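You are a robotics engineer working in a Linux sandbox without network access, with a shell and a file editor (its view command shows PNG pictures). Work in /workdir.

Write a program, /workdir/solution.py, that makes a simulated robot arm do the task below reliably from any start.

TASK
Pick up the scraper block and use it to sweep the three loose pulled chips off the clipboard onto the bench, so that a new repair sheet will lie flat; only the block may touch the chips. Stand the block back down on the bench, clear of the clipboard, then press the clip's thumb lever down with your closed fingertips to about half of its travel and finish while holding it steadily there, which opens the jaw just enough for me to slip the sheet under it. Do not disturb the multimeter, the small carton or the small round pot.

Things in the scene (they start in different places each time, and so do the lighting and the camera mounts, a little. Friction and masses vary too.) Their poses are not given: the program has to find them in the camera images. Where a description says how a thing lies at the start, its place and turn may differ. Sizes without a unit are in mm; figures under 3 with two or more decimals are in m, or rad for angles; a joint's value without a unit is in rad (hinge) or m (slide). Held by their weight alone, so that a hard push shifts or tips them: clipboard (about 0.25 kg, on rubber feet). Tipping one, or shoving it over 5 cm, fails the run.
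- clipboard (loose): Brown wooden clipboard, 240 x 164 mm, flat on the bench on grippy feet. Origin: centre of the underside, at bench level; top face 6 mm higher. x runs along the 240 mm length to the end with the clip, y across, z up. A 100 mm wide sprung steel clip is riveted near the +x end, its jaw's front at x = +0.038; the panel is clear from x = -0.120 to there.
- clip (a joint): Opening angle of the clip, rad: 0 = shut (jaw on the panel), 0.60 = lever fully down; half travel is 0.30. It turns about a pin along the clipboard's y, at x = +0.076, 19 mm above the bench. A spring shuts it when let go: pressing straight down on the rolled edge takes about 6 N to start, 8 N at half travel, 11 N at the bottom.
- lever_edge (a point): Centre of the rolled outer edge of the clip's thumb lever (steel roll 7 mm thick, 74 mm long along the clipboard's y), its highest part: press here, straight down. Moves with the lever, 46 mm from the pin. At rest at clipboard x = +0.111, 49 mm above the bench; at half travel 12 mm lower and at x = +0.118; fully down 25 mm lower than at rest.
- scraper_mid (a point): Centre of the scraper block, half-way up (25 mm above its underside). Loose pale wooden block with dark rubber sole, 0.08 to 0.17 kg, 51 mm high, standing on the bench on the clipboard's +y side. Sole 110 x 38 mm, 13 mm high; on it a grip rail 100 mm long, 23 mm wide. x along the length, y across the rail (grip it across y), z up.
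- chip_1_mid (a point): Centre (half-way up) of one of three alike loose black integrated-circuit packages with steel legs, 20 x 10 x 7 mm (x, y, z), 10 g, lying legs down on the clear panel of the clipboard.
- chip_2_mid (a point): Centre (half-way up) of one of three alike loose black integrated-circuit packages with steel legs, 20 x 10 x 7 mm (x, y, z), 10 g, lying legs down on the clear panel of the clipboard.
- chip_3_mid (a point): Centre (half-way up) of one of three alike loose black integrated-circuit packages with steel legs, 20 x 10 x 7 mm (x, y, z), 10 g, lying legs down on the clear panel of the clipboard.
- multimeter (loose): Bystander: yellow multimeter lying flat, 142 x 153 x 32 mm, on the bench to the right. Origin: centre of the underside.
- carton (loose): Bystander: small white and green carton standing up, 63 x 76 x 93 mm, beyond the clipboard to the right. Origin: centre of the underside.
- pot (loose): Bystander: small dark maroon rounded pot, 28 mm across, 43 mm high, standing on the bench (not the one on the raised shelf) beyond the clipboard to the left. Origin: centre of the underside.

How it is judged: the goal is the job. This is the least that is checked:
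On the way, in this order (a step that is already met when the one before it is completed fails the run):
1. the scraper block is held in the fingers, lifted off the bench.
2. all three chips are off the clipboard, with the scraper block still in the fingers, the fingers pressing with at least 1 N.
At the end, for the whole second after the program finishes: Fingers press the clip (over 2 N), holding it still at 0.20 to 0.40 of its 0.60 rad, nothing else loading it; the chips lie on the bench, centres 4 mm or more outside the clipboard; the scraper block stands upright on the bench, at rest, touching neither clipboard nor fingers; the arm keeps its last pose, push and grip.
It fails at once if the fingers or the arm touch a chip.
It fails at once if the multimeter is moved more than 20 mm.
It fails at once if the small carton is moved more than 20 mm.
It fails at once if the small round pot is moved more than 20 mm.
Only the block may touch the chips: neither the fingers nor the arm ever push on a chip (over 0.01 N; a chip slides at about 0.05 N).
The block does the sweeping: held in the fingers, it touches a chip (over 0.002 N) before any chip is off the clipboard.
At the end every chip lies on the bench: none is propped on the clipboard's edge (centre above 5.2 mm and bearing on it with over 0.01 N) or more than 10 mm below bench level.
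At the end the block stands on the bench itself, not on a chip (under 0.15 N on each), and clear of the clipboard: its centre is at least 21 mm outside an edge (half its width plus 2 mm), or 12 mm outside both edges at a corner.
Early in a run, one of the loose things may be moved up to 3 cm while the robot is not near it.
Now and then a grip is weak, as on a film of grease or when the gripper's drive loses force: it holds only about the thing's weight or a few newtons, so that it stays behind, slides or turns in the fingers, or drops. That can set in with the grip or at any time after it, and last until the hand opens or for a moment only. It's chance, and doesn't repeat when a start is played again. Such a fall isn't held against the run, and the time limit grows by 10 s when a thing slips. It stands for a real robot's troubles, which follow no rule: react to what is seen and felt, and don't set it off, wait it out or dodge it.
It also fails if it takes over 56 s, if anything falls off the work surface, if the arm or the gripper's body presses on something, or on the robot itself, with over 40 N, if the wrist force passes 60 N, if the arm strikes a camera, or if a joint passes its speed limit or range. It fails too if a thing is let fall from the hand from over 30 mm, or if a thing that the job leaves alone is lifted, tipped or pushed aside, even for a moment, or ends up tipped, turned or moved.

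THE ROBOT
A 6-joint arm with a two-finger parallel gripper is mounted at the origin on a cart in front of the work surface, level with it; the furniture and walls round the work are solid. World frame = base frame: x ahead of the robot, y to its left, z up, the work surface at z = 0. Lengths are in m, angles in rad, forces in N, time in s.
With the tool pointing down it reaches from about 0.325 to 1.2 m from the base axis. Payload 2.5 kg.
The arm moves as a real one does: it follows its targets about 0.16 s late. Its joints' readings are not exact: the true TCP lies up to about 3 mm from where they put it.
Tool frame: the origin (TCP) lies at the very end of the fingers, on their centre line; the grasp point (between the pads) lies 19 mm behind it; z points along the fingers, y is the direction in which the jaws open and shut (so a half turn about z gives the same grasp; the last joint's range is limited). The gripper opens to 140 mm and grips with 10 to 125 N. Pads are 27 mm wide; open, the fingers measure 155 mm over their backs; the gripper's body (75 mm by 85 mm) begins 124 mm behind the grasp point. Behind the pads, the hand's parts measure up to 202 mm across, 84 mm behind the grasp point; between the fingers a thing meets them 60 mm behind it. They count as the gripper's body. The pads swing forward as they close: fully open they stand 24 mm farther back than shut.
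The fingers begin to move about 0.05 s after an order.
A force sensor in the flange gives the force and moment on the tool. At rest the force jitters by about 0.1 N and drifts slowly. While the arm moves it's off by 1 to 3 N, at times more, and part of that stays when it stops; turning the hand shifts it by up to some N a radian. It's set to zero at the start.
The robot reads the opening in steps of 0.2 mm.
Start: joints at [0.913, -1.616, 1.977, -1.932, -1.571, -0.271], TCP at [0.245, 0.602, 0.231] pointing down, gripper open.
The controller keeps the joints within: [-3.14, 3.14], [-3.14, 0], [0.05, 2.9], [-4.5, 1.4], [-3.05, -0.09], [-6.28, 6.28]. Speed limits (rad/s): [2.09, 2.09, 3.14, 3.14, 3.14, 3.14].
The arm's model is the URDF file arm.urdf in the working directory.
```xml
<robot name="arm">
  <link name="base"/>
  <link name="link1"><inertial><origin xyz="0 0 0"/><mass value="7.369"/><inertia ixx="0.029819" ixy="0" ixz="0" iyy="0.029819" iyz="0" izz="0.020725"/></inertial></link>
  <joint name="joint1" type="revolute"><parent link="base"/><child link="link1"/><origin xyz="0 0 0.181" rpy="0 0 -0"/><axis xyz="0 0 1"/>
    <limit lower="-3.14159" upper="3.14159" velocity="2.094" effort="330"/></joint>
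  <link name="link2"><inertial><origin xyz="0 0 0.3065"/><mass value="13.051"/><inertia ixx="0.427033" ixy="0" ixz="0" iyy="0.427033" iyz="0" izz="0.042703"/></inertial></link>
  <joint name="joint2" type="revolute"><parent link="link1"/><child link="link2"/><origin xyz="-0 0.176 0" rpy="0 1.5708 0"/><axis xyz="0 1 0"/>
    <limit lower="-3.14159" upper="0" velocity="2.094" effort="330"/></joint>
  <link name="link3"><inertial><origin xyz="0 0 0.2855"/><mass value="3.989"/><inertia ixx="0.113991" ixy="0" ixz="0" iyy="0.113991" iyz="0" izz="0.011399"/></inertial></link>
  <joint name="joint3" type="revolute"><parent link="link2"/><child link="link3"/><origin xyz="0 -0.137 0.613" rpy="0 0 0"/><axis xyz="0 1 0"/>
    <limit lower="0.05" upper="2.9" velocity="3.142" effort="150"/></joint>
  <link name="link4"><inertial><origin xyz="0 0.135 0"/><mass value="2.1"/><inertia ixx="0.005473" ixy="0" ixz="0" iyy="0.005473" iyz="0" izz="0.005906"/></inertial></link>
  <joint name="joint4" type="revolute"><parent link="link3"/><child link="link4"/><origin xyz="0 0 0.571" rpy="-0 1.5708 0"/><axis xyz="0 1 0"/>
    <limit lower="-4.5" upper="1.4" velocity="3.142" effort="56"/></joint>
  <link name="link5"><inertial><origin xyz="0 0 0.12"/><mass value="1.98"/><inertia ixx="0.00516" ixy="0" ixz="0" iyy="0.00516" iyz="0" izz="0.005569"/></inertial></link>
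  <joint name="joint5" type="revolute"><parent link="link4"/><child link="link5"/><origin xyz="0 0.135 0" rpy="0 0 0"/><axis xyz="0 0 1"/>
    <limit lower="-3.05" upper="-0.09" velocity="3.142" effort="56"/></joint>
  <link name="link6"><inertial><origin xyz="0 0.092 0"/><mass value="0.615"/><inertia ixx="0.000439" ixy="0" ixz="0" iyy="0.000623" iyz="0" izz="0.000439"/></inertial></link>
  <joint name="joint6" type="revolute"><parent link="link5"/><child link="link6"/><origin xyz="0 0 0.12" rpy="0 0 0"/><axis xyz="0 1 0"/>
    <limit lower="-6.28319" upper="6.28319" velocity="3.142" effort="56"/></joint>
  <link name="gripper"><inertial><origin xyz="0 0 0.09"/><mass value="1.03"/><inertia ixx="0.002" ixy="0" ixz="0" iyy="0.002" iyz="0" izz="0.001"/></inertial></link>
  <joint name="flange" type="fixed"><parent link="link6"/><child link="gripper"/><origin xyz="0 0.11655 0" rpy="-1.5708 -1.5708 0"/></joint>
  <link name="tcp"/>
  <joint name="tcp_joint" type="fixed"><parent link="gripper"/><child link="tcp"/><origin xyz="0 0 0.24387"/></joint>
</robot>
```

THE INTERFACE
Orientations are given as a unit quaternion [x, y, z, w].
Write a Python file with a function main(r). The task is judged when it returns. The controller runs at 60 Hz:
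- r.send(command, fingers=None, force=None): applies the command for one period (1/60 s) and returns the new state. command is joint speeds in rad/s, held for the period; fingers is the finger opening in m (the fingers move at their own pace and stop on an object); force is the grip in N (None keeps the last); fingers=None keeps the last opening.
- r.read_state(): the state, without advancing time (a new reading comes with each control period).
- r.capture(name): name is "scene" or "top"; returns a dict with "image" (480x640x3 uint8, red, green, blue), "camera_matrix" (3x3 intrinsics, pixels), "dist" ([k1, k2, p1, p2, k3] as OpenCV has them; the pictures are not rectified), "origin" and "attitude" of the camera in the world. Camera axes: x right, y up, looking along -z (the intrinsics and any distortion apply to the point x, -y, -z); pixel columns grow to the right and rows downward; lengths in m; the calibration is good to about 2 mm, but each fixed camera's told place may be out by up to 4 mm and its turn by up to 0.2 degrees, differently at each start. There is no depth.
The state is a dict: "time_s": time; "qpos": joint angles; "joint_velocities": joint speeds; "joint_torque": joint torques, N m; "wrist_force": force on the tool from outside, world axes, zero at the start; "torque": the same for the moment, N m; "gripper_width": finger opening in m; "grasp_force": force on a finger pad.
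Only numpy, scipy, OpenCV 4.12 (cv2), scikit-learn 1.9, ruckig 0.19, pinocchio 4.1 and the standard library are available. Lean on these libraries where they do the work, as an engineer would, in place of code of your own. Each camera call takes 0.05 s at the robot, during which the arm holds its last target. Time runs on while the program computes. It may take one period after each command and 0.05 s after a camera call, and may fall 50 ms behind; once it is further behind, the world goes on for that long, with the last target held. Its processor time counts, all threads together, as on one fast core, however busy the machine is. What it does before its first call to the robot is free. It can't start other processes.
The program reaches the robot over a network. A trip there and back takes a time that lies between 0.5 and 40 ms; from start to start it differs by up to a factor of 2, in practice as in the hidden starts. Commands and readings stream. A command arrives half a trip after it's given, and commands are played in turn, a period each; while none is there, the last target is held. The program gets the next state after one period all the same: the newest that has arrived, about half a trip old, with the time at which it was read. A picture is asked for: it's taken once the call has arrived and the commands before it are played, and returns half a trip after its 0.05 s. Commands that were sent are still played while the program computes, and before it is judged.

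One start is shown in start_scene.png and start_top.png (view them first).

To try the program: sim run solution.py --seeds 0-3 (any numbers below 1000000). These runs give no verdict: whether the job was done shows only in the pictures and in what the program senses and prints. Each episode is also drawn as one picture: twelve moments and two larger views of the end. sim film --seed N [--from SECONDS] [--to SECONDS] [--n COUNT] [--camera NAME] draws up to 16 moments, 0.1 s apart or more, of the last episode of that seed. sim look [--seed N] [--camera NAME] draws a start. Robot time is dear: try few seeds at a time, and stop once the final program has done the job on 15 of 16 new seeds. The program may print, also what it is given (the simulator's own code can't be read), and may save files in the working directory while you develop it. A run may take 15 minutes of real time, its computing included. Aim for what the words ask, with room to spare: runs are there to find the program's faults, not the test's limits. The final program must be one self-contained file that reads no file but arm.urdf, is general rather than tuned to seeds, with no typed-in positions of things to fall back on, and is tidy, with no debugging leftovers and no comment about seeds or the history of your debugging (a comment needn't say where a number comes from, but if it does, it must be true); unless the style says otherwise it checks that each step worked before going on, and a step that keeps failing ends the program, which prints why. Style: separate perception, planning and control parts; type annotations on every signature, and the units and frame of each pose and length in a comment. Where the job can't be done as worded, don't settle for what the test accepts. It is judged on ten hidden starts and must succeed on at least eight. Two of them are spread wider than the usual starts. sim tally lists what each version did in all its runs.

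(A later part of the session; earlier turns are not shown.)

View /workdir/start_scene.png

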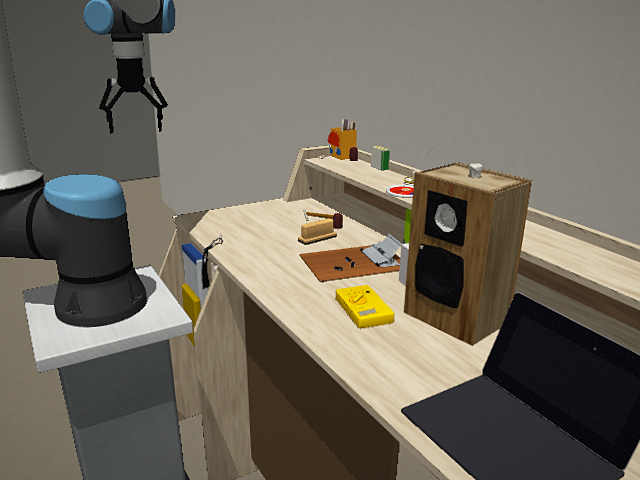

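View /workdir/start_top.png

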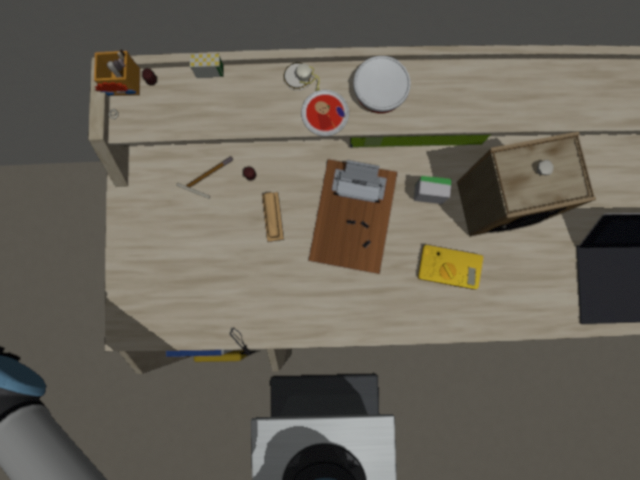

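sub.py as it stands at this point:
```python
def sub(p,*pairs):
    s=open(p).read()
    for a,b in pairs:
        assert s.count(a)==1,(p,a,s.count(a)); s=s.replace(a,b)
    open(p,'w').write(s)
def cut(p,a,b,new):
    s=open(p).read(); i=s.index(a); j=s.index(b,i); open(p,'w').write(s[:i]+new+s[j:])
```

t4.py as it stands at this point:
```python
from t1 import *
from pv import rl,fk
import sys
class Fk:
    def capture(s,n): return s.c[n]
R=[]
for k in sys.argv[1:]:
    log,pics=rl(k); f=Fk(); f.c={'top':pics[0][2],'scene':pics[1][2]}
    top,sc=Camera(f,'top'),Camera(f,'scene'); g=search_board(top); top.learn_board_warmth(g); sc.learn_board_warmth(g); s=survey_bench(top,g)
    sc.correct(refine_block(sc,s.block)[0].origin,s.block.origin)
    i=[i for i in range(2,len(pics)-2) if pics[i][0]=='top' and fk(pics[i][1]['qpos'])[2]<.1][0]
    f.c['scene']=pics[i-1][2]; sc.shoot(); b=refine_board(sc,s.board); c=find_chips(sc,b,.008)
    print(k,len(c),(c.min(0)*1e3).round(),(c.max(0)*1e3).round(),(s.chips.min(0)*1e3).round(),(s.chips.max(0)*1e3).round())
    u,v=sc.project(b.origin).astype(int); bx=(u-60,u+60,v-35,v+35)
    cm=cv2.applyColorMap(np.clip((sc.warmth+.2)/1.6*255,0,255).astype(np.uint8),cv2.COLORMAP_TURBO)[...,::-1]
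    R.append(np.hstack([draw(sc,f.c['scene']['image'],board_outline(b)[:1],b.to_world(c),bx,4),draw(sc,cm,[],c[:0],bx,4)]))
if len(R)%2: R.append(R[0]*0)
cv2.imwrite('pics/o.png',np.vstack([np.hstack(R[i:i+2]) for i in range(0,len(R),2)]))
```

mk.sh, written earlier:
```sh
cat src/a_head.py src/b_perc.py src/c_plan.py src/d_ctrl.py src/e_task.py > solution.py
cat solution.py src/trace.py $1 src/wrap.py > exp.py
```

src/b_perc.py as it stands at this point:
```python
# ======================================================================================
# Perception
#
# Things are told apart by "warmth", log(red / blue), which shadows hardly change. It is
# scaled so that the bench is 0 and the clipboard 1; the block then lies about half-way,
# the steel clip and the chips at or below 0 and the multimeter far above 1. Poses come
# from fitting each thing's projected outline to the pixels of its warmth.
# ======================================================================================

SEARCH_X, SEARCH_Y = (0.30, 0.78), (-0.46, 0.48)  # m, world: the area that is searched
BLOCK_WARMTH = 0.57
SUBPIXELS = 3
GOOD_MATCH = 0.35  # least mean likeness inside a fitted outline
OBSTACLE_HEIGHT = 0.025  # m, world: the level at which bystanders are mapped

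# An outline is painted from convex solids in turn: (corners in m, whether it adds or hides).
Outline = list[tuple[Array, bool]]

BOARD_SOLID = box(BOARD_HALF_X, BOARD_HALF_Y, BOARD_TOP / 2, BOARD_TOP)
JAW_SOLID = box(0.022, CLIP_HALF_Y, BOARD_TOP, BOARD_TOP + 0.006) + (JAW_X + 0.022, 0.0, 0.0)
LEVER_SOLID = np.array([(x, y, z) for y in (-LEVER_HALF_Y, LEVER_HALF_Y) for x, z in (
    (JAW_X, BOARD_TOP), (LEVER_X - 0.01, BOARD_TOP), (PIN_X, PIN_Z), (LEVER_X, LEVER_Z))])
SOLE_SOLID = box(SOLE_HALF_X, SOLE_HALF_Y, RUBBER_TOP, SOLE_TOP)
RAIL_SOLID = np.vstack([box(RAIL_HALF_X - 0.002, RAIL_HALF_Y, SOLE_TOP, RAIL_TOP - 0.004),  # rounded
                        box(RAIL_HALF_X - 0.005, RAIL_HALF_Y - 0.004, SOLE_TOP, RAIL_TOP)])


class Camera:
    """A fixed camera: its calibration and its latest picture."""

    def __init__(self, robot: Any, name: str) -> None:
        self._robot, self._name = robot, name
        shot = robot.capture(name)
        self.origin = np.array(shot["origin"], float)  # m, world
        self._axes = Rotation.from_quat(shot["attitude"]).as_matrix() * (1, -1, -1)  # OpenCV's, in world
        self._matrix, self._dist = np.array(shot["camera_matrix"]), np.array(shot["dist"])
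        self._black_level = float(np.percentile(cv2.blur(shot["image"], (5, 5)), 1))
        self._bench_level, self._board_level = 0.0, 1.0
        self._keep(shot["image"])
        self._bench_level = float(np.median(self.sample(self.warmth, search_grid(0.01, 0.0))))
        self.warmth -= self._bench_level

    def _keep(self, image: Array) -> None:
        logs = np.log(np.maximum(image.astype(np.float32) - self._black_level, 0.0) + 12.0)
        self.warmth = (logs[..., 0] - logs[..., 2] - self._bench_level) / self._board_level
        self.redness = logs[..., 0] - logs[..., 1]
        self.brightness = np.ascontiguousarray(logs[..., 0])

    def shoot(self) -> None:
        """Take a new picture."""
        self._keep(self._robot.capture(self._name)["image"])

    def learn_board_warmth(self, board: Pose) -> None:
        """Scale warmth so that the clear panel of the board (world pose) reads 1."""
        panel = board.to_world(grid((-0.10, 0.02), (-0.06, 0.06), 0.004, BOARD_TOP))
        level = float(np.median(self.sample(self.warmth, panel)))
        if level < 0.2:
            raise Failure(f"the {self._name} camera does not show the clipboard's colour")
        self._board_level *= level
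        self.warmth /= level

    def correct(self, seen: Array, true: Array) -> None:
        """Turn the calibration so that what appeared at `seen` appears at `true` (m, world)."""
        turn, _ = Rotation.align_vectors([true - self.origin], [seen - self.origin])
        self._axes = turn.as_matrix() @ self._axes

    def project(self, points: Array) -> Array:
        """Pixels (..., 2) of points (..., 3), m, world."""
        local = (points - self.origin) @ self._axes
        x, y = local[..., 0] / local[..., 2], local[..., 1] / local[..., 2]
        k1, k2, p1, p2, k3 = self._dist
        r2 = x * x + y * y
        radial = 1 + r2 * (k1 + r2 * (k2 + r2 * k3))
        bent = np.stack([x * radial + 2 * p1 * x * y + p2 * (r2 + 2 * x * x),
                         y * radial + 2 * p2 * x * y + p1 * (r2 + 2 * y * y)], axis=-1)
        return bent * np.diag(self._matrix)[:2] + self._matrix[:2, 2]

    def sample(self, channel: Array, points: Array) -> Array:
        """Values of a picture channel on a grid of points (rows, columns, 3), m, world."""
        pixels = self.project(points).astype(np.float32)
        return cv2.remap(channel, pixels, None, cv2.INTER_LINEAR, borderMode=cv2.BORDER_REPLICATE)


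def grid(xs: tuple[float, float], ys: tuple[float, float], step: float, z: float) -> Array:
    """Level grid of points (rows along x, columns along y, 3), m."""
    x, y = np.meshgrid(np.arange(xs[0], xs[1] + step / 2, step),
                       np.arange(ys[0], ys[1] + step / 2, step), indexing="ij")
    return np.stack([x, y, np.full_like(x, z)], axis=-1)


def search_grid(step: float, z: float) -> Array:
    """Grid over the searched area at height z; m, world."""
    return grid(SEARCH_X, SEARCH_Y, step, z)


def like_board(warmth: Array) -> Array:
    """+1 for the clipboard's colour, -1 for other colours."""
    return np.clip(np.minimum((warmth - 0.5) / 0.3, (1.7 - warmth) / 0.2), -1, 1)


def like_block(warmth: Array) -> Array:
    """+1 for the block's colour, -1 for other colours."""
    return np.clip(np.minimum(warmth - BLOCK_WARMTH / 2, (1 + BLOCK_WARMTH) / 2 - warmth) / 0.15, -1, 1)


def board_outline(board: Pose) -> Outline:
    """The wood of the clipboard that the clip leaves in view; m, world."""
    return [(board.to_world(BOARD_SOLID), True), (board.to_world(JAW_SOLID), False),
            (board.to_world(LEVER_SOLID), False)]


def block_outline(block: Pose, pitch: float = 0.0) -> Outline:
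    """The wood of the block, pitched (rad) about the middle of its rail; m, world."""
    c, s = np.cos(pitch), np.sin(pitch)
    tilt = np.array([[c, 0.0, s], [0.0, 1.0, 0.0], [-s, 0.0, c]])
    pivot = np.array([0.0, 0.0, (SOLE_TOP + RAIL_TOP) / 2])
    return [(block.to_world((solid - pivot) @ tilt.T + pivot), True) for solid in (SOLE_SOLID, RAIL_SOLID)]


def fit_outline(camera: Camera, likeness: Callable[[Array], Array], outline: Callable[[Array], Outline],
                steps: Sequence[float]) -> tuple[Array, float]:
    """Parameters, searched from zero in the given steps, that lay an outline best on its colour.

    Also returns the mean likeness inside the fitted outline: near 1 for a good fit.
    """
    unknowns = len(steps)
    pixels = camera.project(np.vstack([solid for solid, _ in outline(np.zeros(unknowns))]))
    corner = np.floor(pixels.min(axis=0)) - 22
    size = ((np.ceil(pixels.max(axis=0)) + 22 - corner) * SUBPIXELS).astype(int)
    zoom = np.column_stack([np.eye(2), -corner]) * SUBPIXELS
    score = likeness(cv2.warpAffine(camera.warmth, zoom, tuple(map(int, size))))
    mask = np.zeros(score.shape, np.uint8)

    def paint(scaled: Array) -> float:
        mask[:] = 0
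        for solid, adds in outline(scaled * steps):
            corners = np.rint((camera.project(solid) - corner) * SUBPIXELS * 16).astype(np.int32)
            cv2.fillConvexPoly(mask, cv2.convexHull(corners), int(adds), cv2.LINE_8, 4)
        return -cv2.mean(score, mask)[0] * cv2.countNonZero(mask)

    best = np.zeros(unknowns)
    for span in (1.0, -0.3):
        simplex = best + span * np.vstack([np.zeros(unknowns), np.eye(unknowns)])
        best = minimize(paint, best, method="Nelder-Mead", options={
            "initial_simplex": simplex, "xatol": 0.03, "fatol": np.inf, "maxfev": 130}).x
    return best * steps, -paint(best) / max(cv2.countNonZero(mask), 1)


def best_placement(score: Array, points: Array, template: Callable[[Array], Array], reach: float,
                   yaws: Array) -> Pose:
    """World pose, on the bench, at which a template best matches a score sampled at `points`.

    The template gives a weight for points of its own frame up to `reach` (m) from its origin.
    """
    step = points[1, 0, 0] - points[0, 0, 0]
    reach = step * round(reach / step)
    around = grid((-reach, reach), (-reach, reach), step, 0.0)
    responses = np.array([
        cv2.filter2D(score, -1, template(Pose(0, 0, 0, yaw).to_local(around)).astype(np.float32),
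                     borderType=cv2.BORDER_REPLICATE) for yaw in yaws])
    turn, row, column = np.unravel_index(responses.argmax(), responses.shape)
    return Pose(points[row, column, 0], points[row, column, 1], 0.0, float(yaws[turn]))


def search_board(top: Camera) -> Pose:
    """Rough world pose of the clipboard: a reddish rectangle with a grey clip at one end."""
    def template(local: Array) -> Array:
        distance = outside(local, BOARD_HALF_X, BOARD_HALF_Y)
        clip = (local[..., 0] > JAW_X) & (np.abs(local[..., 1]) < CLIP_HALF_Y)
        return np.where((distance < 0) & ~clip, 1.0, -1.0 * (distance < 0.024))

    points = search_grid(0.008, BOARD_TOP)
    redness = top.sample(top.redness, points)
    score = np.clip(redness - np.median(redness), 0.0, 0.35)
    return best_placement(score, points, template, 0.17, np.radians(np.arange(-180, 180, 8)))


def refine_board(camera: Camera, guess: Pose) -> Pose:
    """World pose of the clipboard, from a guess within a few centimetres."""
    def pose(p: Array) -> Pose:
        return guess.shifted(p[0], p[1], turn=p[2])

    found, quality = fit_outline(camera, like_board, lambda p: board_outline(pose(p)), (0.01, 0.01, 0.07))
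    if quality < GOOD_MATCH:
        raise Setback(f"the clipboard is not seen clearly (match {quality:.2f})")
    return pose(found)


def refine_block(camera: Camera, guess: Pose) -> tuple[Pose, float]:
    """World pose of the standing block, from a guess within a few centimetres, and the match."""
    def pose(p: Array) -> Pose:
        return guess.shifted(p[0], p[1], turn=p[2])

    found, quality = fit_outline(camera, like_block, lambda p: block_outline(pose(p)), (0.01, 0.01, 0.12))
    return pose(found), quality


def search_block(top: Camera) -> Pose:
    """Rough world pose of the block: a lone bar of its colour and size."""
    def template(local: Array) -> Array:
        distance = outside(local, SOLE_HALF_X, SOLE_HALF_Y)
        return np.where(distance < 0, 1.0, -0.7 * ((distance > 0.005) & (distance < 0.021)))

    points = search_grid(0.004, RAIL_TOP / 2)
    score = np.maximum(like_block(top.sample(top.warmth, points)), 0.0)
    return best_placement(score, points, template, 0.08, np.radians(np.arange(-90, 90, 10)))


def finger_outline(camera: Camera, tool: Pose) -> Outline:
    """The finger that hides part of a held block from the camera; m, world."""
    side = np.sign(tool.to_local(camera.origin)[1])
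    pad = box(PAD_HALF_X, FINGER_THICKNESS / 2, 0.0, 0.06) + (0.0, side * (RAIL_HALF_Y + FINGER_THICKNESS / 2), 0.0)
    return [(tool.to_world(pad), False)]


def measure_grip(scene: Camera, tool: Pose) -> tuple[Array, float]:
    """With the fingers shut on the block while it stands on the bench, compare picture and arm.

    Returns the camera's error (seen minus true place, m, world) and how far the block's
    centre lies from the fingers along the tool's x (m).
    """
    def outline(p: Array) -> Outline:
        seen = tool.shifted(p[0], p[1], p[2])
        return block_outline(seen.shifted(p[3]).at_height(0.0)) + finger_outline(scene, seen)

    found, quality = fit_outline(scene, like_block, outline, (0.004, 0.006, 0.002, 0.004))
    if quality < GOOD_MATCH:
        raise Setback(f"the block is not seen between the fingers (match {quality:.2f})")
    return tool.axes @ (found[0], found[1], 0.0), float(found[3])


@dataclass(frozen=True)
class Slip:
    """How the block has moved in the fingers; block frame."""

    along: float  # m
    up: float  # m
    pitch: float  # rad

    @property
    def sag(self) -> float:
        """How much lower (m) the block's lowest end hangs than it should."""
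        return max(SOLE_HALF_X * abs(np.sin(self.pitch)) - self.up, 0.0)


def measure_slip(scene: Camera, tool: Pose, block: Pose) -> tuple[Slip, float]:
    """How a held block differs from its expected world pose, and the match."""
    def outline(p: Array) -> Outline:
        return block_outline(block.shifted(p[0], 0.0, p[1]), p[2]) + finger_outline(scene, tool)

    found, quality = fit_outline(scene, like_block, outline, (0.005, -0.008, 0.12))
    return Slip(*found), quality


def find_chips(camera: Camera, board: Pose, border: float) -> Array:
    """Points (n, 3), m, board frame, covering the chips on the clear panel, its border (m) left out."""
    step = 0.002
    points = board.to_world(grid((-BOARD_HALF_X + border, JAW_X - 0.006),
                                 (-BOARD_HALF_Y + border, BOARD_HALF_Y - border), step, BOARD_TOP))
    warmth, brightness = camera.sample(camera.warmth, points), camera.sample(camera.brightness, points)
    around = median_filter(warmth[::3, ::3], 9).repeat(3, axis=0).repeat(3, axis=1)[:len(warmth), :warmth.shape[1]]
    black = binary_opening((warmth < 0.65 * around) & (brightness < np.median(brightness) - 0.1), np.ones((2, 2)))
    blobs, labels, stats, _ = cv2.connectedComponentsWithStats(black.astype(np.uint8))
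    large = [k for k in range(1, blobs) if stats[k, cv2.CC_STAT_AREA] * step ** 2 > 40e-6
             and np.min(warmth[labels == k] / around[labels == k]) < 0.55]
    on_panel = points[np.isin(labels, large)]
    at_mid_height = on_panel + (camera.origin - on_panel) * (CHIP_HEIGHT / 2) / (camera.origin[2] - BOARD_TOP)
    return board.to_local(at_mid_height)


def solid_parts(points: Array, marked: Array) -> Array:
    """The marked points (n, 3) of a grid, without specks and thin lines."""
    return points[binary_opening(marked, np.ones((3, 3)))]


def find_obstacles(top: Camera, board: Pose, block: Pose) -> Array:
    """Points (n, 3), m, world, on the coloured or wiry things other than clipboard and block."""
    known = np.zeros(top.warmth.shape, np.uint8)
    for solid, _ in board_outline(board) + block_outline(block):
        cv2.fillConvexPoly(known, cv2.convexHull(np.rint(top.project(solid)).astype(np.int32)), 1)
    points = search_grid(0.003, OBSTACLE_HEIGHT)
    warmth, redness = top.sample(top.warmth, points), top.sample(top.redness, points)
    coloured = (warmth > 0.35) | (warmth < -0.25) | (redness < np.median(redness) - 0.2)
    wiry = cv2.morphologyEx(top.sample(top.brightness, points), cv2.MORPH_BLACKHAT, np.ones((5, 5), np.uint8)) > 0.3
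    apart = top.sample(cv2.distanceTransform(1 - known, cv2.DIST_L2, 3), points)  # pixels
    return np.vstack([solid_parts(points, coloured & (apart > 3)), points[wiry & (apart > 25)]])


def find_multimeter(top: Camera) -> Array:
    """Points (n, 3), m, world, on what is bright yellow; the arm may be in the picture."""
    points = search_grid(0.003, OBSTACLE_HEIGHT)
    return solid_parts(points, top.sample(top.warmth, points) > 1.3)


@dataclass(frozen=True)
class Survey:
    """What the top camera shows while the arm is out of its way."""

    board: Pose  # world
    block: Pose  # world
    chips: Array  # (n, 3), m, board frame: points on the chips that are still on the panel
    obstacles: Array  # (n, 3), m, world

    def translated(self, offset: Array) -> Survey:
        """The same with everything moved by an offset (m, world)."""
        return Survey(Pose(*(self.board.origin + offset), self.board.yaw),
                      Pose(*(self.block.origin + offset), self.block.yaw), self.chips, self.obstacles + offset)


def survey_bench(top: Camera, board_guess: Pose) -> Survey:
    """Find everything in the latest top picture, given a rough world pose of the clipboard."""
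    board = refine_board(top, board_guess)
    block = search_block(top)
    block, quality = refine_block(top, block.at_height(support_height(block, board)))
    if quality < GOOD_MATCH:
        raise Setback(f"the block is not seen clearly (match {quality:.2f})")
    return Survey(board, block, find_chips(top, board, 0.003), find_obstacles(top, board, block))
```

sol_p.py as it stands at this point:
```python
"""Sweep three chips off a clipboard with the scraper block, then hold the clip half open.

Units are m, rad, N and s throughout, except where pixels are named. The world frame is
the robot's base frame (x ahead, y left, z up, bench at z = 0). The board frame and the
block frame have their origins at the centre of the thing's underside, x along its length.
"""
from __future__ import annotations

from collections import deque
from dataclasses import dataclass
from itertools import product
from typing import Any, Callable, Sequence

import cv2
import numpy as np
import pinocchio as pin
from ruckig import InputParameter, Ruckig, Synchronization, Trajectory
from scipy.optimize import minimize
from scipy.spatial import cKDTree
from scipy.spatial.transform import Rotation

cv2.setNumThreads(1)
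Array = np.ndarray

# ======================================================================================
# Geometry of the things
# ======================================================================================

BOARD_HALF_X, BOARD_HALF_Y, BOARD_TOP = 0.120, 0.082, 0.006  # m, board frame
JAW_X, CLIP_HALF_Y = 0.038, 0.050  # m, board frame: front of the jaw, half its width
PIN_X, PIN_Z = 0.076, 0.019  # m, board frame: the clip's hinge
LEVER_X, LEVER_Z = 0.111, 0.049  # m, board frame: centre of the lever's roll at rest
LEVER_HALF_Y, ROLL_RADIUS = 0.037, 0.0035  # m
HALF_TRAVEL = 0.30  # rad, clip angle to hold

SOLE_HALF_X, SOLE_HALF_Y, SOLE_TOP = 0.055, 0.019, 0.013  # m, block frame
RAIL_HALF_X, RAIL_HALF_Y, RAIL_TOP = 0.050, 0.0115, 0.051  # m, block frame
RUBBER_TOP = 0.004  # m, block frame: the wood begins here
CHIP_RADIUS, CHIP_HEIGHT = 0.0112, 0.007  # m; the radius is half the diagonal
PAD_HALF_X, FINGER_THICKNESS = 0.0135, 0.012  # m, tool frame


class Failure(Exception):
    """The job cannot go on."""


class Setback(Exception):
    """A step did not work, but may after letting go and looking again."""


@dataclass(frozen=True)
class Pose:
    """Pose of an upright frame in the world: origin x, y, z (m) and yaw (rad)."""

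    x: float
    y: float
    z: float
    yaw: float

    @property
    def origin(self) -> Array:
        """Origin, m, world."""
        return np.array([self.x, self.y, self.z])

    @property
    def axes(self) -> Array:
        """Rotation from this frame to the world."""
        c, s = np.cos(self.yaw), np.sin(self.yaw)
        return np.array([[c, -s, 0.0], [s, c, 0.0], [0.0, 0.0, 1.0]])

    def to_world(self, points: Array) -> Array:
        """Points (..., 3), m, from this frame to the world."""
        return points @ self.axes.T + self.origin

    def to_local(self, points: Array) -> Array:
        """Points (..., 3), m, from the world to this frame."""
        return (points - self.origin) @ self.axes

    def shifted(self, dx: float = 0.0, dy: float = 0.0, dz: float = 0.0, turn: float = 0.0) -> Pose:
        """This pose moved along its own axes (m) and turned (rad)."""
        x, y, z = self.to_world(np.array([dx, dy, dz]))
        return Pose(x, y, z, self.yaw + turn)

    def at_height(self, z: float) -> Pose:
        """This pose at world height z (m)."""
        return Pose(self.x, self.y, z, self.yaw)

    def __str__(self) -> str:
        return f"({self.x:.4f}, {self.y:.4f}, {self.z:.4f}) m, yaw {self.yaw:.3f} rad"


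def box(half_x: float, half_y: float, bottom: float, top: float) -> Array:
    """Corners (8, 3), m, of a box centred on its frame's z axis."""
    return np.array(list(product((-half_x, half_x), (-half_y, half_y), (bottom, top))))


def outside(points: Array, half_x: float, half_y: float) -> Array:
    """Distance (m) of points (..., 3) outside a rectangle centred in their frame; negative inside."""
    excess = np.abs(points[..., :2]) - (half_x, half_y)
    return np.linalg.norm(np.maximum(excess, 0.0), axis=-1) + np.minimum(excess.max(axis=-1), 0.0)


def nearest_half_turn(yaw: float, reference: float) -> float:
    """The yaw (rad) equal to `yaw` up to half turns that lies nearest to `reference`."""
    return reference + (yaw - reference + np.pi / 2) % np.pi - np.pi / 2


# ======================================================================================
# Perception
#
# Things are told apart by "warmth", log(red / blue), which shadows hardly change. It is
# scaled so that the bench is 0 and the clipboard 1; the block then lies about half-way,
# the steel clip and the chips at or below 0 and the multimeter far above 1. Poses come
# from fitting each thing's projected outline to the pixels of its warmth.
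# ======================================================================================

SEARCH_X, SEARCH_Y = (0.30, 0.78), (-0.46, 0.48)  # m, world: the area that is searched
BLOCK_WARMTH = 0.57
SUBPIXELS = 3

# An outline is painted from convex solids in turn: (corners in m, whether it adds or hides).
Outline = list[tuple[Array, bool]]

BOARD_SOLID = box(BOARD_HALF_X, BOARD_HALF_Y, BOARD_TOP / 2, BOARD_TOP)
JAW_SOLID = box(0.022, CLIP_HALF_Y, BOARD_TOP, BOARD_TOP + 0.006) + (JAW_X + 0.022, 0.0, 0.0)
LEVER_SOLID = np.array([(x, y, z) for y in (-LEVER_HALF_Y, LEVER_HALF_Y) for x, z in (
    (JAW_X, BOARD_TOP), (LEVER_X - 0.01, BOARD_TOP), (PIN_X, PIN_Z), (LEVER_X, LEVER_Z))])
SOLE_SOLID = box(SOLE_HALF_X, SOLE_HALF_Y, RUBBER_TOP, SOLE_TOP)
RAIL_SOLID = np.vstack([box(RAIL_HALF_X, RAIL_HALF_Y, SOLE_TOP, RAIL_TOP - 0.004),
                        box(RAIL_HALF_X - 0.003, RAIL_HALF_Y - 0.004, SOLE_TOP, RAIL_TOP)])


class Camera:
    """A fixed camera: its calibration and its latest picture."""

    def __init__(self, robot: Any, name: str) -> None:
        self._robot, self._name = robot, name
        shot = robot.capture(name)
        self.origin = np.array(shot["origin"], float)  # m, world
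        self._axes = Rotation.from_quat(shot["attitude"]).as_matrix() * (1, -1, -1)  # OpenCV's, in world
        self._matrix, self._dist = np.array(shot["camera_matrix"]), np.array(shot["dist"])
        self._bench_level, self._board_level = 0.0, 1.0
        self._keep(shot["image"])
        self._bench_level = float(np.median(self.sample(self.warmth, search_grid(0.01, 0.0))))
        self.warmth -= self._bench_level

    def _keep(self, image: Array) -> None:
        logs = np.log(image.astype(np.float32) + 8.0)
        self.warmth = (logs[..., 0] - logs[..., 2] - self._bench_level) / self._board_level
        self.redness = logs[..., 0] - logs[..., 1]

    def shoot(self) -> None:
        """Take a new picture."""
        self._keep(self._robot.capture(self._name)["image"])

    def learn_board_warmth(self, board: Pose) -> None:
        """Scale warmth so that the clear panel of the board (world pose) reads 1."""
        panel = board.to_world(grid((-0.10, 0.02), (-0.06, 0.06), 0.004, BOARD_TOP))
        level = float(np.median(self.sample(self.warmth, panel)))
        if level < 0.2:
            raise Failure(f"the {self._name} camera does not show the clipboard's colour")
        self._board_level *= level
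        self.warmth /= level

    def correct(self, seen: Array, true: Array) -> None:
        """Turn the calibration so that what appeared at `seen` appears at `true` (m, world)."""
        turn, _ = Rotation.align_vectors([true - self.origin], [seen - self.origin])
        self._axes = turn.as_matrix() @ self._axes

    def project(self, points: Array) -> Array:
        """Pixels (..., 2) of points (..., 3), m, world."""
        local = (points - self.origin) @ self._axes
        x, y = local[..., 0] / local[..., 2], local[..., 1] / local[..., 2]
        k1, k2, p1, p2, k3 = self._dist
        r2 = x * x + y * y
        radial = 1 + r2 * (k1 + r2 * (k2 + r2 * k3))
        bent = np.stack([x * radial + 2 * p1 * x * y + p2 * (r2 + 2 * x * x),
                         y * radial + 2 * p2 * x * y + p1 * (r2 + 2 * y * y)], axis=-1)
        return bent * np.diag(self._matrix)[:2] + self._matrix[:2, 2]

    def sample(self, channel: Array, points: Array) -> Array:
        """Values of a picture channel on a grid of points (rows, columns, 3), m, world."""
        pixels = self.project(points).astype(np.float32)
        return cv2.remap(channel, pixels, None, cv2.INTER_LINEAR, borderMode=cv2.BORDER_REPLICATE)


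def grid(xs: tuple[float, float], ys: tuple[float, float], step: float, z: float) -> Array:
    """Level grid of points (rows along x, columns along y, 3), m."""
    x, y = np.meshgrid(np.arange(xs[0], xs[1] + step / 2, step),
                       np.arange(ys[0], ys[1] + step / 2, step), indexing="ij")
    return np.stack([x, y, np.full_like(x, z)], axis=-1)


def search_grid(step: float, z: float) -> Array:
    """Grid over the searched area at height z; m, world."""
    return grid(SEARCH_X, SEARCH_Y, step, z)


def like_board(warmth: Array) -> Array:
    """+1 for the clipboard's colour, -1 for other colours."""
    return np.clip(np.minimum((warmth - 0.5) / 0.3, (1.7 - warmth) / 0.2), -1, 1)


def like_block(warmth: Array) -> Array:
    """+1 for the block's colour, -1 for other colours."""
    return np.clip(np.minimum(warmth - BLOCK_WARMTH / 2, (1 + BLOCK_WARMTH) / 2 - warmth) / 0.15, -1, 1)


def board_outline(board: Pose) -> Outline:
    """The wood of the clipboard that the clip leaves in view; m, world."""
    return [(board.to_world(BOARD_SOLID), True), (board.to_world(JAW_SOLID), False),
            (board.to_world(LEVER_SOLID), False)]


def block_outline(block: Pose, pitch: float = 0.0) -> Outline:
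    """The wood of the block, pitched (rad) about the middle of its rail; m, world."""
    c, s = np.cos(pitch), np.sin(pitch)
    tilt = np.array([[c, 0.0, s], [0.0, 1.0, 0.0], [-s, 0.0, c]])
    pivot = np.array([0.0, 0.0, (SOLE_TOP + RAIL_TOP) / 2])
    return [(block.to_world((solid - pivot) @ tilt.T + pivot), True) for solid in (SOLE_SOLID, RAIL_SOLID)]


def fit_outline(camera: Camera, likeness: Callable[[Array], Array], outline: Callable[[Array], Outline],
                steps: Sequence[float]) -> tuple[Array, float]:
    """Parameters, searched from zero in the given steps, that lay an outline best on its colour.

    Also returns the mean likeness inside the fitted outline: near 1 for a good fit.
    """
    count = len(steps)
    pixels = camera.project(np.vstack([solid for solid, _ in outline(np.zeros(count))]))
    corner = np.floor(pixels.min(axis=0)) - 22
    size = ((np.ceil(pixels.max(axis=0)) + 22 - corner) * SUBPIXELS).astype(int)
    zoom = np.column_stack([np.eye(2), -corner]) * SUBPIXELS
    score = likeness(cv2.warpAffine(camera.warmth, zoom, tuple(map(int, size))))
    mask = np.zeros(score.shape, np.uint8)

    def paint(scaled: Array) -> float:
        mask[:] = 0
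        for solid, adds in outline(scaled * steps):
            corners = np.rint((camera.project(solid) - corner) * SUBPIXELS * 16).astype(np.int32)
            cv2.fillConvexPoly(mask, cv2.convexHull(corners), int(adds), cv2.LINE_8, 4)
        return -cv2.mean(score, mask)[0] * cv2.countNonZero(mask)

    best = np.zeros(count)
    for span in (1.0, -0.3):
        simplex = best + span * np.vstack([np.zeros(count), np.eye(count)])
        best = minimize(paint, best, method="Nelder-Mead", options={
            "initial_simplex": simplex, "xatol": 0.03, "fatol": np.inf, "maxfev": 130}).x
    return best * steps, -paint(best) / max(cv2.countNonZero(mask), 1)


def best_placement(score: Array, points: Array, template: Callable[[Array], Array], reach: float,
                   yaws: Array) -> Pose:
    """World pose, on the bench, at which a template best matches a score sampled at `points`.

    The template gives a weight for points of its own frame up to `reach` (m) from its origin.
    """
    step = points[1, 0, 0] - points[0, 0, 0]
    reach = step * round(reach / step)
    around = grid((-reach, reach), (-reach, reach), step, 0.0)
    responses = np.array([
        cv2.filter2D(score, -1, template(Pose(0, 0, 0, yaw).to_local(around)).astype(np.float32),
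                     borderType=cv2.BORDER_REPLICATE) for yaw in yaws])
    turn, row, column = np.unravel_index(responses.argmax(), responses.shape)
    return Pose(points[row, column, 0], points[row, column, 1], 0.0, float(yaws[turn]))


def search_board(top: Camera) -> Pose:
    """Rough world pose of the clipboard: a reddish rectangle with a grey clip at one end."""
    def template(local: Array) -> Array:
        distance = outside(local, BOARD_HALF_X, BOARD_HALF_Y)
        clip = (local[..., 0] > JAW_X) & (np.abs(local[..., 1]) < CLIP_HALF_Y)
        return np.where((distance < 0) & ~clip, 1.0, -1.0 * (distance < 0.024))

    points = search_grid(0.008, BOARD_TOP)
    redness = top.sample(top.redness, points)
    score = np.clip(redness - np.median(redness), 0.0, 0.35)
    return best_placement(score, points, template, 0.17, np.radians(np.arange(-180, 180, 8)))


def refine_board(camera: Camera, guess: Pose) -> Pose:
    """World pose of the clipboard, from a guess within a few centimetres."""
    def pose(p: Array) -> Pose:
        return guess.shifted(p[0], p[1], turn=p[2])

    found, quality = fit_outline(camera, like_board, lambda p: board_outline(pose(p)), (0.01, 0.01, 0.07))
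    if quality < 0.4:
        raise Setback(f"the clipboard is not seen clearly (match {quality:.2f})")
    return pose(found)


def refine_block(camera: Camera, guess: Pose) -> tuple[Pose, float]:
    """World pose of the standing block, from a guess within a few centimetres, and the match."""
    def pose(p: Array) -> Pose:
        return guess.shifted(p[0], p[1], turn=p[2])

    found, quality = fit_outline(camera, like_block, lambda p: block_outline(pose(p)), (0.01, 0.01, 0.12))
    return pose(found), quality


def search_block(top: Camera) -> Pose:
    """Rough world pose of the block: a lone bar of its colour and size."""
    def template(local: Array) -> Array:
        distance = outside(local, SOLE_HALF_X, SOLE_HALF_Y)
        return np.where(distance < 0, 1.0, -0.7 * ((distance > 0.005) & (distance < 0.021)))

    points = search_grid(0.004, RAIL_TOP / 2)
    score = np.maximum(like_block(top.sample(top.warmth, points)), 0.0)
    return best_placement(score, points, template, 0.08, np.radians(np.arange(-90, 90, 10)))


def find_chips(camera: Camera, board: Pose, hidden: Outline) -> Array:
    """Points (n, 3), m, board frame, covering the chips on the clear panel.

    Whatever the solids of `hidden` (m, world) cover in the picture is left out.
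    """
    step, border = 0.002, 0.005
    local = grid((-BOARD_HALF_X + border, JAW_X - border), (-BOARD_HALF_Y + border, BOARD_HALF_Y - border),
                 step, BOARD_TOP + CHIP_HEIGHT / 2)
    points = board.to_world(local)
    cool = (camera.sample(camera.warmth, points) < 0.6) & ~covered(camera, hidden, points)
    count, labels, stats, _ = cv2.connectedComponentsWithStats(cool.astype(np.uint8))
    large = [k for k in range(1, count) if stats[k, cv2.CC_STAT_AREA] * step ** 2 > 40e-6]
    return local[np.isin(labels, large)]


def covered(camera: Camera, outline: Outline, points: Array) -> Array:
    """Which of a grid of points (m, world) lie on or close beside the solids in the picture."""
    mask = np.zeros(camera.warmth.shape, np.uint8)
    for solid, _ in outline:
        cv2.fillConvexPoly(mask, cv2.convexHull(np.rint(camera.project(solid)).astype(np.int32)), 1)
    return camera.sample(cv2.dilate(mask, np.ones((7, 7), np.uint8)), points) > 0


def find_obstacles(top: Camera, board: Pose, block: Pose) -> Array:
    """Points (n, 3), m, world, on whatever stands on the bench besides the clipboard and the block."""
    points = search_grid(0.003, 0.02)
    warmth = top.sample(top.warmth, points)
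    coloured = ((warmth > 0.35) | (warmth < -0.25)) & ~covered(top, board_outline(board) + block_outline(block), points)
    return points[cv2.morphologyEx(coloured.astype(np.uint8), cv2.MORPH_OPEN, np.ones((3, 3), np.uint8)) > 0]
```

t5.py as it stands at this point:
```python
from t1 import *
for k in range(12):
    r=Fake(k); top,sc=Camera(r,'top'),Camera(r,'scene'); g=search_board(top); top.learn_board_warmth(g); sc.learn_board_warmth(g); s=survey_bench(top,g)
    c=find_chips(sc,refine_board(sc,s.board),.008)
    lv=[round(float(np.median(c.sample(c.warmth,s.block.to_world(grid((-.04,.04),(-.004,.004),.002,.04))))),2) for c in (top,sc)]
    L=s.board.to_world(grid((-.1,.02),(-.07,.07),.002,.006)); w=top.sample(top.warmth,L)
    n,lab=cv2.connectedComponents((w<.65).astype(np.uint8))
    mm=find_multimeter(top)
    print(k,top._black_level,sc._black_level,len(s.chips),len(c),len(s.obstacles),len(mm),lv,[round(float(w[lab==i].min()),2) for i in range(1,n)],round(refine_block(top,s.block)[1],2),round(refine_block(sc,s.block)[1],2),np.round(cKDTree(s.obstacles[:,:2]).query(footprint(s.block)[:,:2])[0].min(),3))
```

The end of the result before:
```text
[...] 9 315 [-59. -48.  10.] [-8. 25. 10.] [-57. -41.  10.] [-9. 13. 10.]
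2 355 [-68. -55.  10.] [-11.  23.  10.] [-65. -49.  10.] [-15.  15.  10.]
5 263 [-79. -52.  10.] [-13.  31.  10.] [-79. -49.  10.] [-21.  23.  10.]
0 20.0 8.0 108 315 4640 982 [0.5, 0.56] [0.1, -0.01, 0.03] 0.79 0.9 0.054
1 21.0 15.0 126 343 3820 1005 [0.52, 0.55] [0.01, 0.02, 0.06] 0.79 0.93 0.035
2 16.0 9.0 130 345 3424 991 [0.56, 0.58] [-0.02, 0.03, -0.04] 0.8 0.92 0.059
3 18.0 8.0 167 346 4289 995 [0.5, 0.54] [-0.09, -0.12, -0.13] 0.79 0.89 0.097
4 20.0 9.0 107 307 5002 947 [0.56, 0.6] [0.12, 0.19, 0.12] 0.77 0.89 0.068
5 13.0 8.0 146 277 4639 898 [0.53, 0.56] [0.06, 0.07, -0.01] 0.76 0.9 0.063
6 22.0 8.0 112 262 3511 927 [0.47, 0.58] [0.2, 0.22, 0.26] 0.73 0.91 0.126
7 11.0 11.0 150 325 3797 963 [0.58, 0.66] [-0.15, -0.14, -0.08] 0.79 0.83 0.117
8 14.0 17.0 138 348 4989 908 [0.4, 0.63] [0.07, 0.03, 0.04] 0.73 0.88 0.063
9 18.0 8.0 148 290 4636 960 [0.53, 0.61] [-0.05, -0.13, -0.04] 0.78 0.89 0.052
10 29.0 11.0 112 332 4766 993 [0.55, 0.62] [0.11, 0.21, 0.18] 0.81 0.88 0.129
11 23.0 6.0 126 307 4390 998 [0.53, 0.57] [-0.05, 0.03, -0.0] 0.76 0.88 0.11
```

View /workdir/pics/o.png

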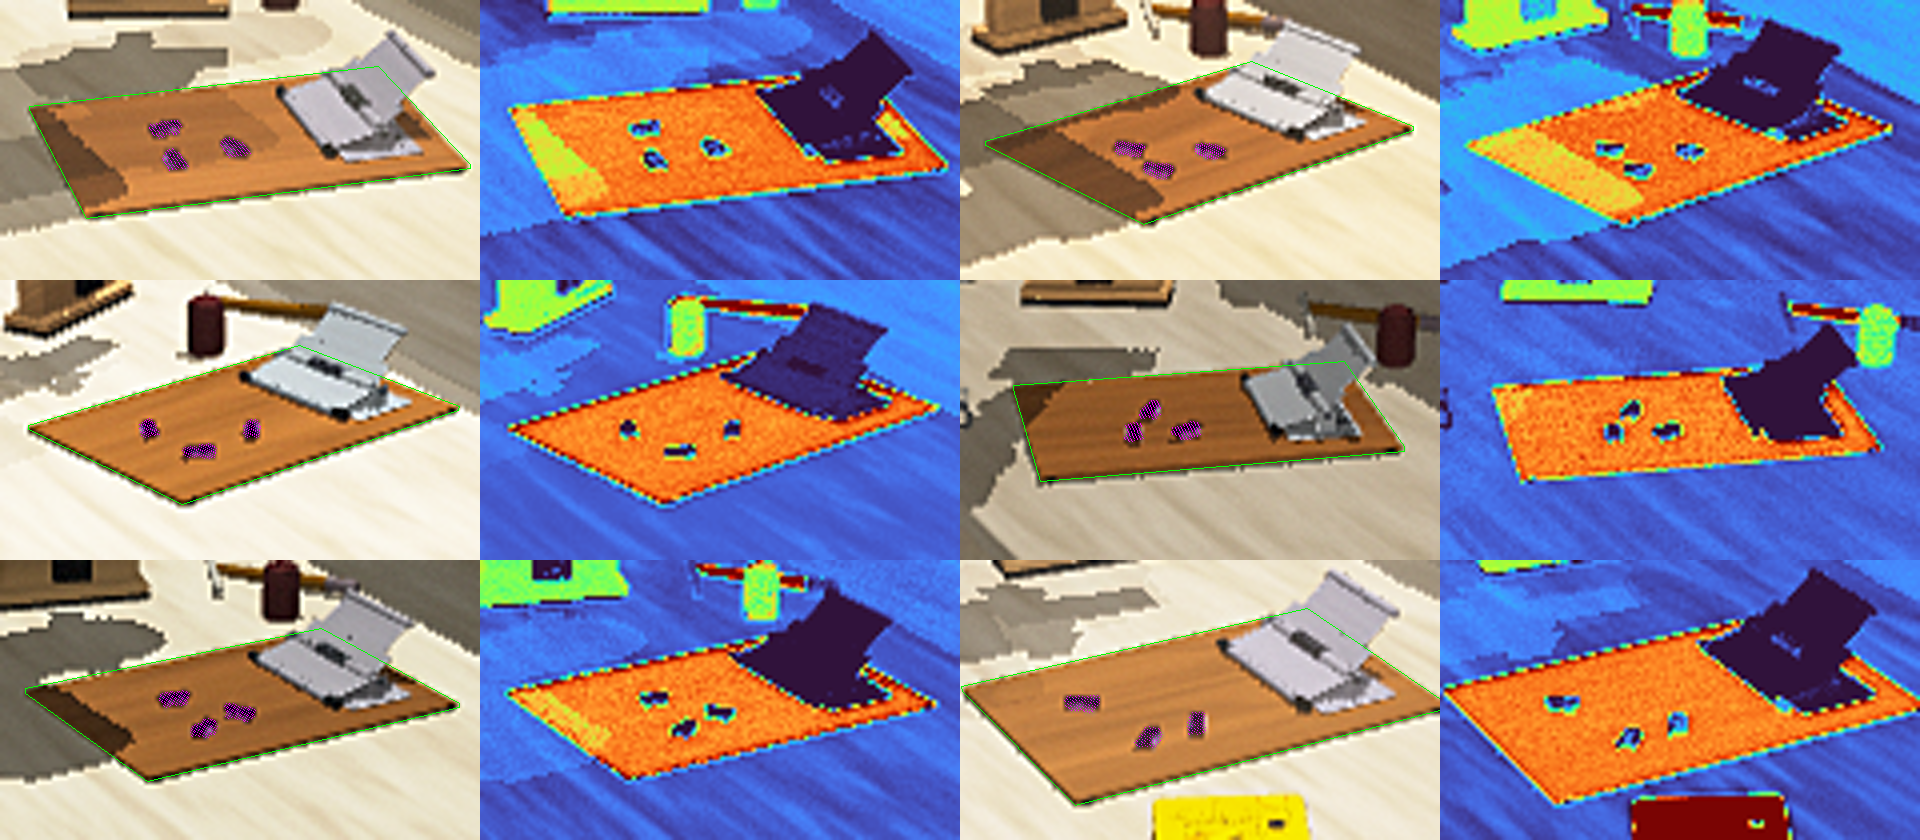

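```bash
cd /workdir; python - <<'E'
from sub import *
P='src/b_perc.py'
sub(P,("        self._black_level = float(np.percentile(cv2.blur(shot[\"image\"], (5, 5)), 1))\n",""),
("np.log(np.maximum(image.astype(np.float32) - self._black_level, 0.0) + 12.0)","np.log(image.astype(np.float32) + 8.0)"))
E
sed -i 's/top._black_level,sc._black_level,//' t5.py
cat > src/inj1.py <<'E'

_init=Job.__init__
def _i(s,r):
    _init(s,r); v=s.survey
    s.survey=Survey(v.board.shifted(-.02,.02,turn=.1),v.block.shifted(.018,-.022,turn=.2),v.chips,v.obstacles)
Job.__init__=_i
_carry=Job.carry; _n=[0]
def _c(s,goal):
    _n[0]+=1
    if _n[0]==2:   # on the way back: let it slide out across the left edge
        p=s.survey.board.shifted(-.04,.088,turn=.3).at_height(CARRY_HEIGHT); s.arm.move(s.tool_for(p),.2); s.arm.settle()
        s.arm.order_fingers(.03); s.arm.hold(.35); s.arm.order_fingers(0)
    _carry(s,goal)
Job.carry=_c
E
sh mk.sh src/inj1.py; python t4.py 6 8; python t5.py | cut -c1-100; sim run exp.py --seeds 5,7 2>&1 | grep -v "plan_carry\|plan_park"
```

```text
6 312 [-60. -45.  10.] [-4. 26. 10.] [-59. -41.  10.] [-9. 19. 10.]
8 342 [-77. -48.  10.] [-12.  17.  10.] [-75. -43.  10.] [-17.  11.  10.]
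0 127 325 3249 991 [0.57, 0.57] [-0.01, -0.13, -0.05] 0.81 0.89 0.055
1 146 348 3342 1376 [0.57, 0.54] [-0.06, -0.08, -0.04] 0.81 0.92 0.038
2 141 356 3286 1128 [0.58, 0.58] [-0.08, -0.03, -0.1] 0.83 0.91 0.059
3 170 359 3284 1329 [0.55, 0.54] [-0.14, -0.16, -0.17] 0.82 0.89 0.098
4 117 311 3369 1143 [0.6, 0.59] [0.07, 0.11, 0.08] 0.82 0.88 0.07
5 148 288 3297 904 [0.55, 0.56] [0.04, 0.04, -0.01] 0.78 0.9 0.063
6 122 261 2661 920 [0.52, 0.58] [0.15, 0.16, 0.21] 0.77 0.91 0.129
7 152 335 3250 988 [0.61, 0.64] [-0.15, -0.16, -0.1] 0.81 0.84 0.117
8 143 353 3904 906 [0.42, 0.63] [0.05, -0.0, 0.02] 0.8 0.87 0.063
9 153 294 3299 1008 [0.58, 0.6] [-0.07, -0.16, -0.06] 0.81 0.89 0.051
10 134 336 3094 1349 [0.63, 0.63] [-0.01, 0.09, 0.05] 0.84 0.85 0.132
11 143 315 3331 1272 [0.59, 0.58] [-0.11, -0.11, -0.06] 0.85 0.88 0.111
seed 5: ran (64.39 s, 0.51 s of it while the program computed)
  peaks (forces smoothed over 0.04 s; joint_speed as a share of its limit): {'wrist_N': 16.51, 'joint_speed': 0.57}
  printed:
            . refine_board ('top', '(0.4968, -0.0090, 0.0000) m, yaw -0.135 rad')
            . refine_block ('top', '(0.4688, 0.1556, 0.0000) m, yaw -0.512 rad', 0.77)
            . refine_block ('scene', '(0.4674, 0.1519, 0.0000) m, yaw -0.499 rad', 0.89)
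            . measure_slip (array([-12.8,   0.1,  -2.3]), 0.88)
      4.5 s  block lifted
            . measure_slip (array([ 0.2,  0. , -5.2]), 0.88)
            . probe None
            . probe 19.6
      8.1 s  block put down
            . refine_board ('top', '(0.4967, -0.0093, 0.0000) m, yaw -0.129 rad')
            . refine_block ('top', '(0.4689, 0.1679, 0.0000) m, yaw -0.496 rad', 0.78)
      9.7 s  chips on the clipboard, block 53 mm from it
            . refine_block ('scene', '(0.4689, 0.1687, 0.0000) m, yaw -0.499 rad', 0.9)
            . measure_grip (array([-1.7,  0.4,  0. ]), 1.0)
     13.4 s  cameras corrected by (1.7, -0.4) mm
            . measure_slip (array([ -0.4,   0.2, -13.5]), 0.89)
     14.2 s  block lifted
            . refine_board ('scene', '(0.4982, -0.0096, 0.0000) m, yaw -0.131 rad')
            . plan_stroke ([array([-47.,  67.]), array([-47., -79.])], array([-79., -47.]), array([-15.,  34.]))
     16.0 s  setback: the grip has gone weak
            . measure_slip (array([-1.1, -9.8, -0.9]), 0.86)
            . probe 35.5
            . refine_board ('top', '(0.4988, -0.0080, 0.0000) m, yaw -0.141 rad')
            . refine_block ('top', '(0.4684, 0.0831, 0.0022) m, yaw 0.163 rad', 0.91)
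     18.9 s  chips on the clipboard, block -30 mm from it
            . measure_slip (array([1.6, 3.3, 3.4]), 0.85)
     23.4 s  block lifted
     24.0 s  setback: the grip has gone weak
            . measure_slip (array([ 2.3, -1.9, 13.3]), 0.86)
            . probe None
            . probe 26.7
            . refine_board ('top', '(0.4988, -0.0082, 0.0000) m, yaw -0.140 rad')
            . refine_block ('top', '(0.4683, 0.0897, 0.0016) m, yaw 0.107 rad', 0.89)
     29.1 s  chips on the clipboard, block -21 mm from it
            . measure_slip (array([1.8, 3.8, 5.9]), 0.86)
     33.6 s  block lifted
     34.5 s  setback: the grip has gone weak
            . measure_slip (array([1.3, 0.1, 9.2]), 0.89)
            . probe None
            . probe 19.8
            . refine_board ('top', '(0.4985, -0.0095, 0.0000) m, yaw -0.135 rad')
            . refine_block ('top', '(0.4700, 0.1276, 0.0000) m, yaw -0.200 rad', 0.77)
     39.4 s  chips on the clipboard, block 27 mm from it
            . refine_block ('scene', '(0.4701, 0.1289, 0.0000) m, yaw -0.188 rad', 0.9)
            . measure_grip (array([0. , 1.2, 0. ]), 0.1)
            . measure_slip (array([0.1, 0.1, 2.7]), 0.89)
     43.9 s  block lifted
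            . refine_board ('scene', '(0.4989, -0.0094, 0.0000) m, yaw -0.127 rad')
            . plan_stroke ([array([-47.,  69.]), array([-47., -79.])], array([-79., -47.]), array([-15.,  36.]))
            . measure_slip (array([-0.3,  0.6, -0.4]), 0.87)
            . probe None
            . probe 24.6
     48.8 s  stroke done
            . measure_slip (array([-0.8,  1. ,  0.6]), 0.89)
            . measure_slip (array([-0.1,  0.5, -3.1]), 0.89)
            . probe None
            . probe 19.3
     53.7 s  block put down
            . refine_board ('top', '(0.4985, -0.0096, 0.0000) m, yaw -0.135 rad')
            . refine_block ('top', '(0.4707, 0.1255, 0.0000) m, yaw -0.195 rad', 0.76)
     55.4 s  no chips on the clipboard, block 26 mm from it
            . probe 53.1
     62.9 s  holding the lever 11.6 mm down with 9.1 N, 1.9 N sideways
    saved 11 t 62.925
seed 7: ran (34.23 s, 0.21 s of it while the program computed)
  peaks (forces smoothed over 0.04 s; joint_speed as a share of its limit): {'wrist_N': 14.1, 'joint_speed': 0.46}
  printed:
            . refine_board ('top', '(0.5031, 0.0963, 0.0000) m, yaw -0.165 rad')
            . refine_block ('top', '(0.4966, 0.2797, 0.0000) m, yaw 0.101 rad', 0.81)
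            . refine_block ('scene', '(0.4936, 0.2747, 0.0000) m, yaw 0.130 rad', 0.83)
            . refine_block ('scene', '(0.4971, 0.2811, 0.0000) m, yaw 0.126 rad', 0.83)
      2.0 s  the block has moved from (0.5168, 0.2596, 0.0000) m, yaw 0.301 rad to (0.4971, 0.2811, 0.0000) m, yaw 0.126 rad
            . measure_grip (array([-0.5,  1.1,  0. ]), 0.1)
      4.0 s  cameras corrected by (0.5, -1.1) mm
            . measure_slip (array([ 1. , -0.3,  9.4]), 0.8)
      4.8 s  block lifted
            . refine_board ('scene', '(0.5028, 0.0952, 0.0000) m, yaw -0.167 rad')
      4.8 s  the clipboard has moved from (0.4872, 0.1182, 0.0000) m, yaw -0.065 rad to (0.5028, 0.0952, 0.0000) m, yaw -0.167 rad
            . plan_stroke ([array([-35.,  58.]), array([-35., -79.])], array([-66., -48.]), array([-3., 25.]))
            . measure_slip (array([-0.2,  0. , -0.5]), 0.84)
            . probe None
            . probe 24.5
     10.0 s  stroke done
            . measure_slip (array([-1. , -0.2,  0.2]), 0.87)
     12.6 s  setback: the grip has gone weak
            . measure_slip (array([ -0.1, -11.1,  14.2]), 0.84)
            . probe 35.4
            . refine_board ('top', '(0.5041, 0.0970, 0.0000) m, yaw -0.173 rad')
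            . refine_block ('top', '(0.4772, 0.1886, 0.0026) m, yaw 0.093 rad', 0.93)
     15.4 s  no chips on the clipboard, block -29 mm from it
            . measure_slip (array([1.9, 1.9, 2.8]), 0.8)
     19.6 s  block lifted
            . measure_slip (array([1.5, 2.2, 0.7]), 0.77)
            . probe None
            . probe 16.7
     24.0 s  block put down
            . refine_board ('top', '(0.5038, 0.0953, 0.0000) m, yaw -0.166 rad')
            . refine_block ('top', '(0.4982, 0.2789, 0.0000) m, yaw 0.125 rad', 0.81)
     25.5 s  no chips on the clipboard, block 64 mm from it
            . probe 53.3
     32.8 s  holding the lever 11.6 mm down with 8.9 N, 0.6 N sideways
    saved 10 t 32.8333
seed 5 drawn, picture: /workdir/pics/film_25_5.png
seed 7 drawn, picture: /workdir/pics/film_25_7.png
2 run
```

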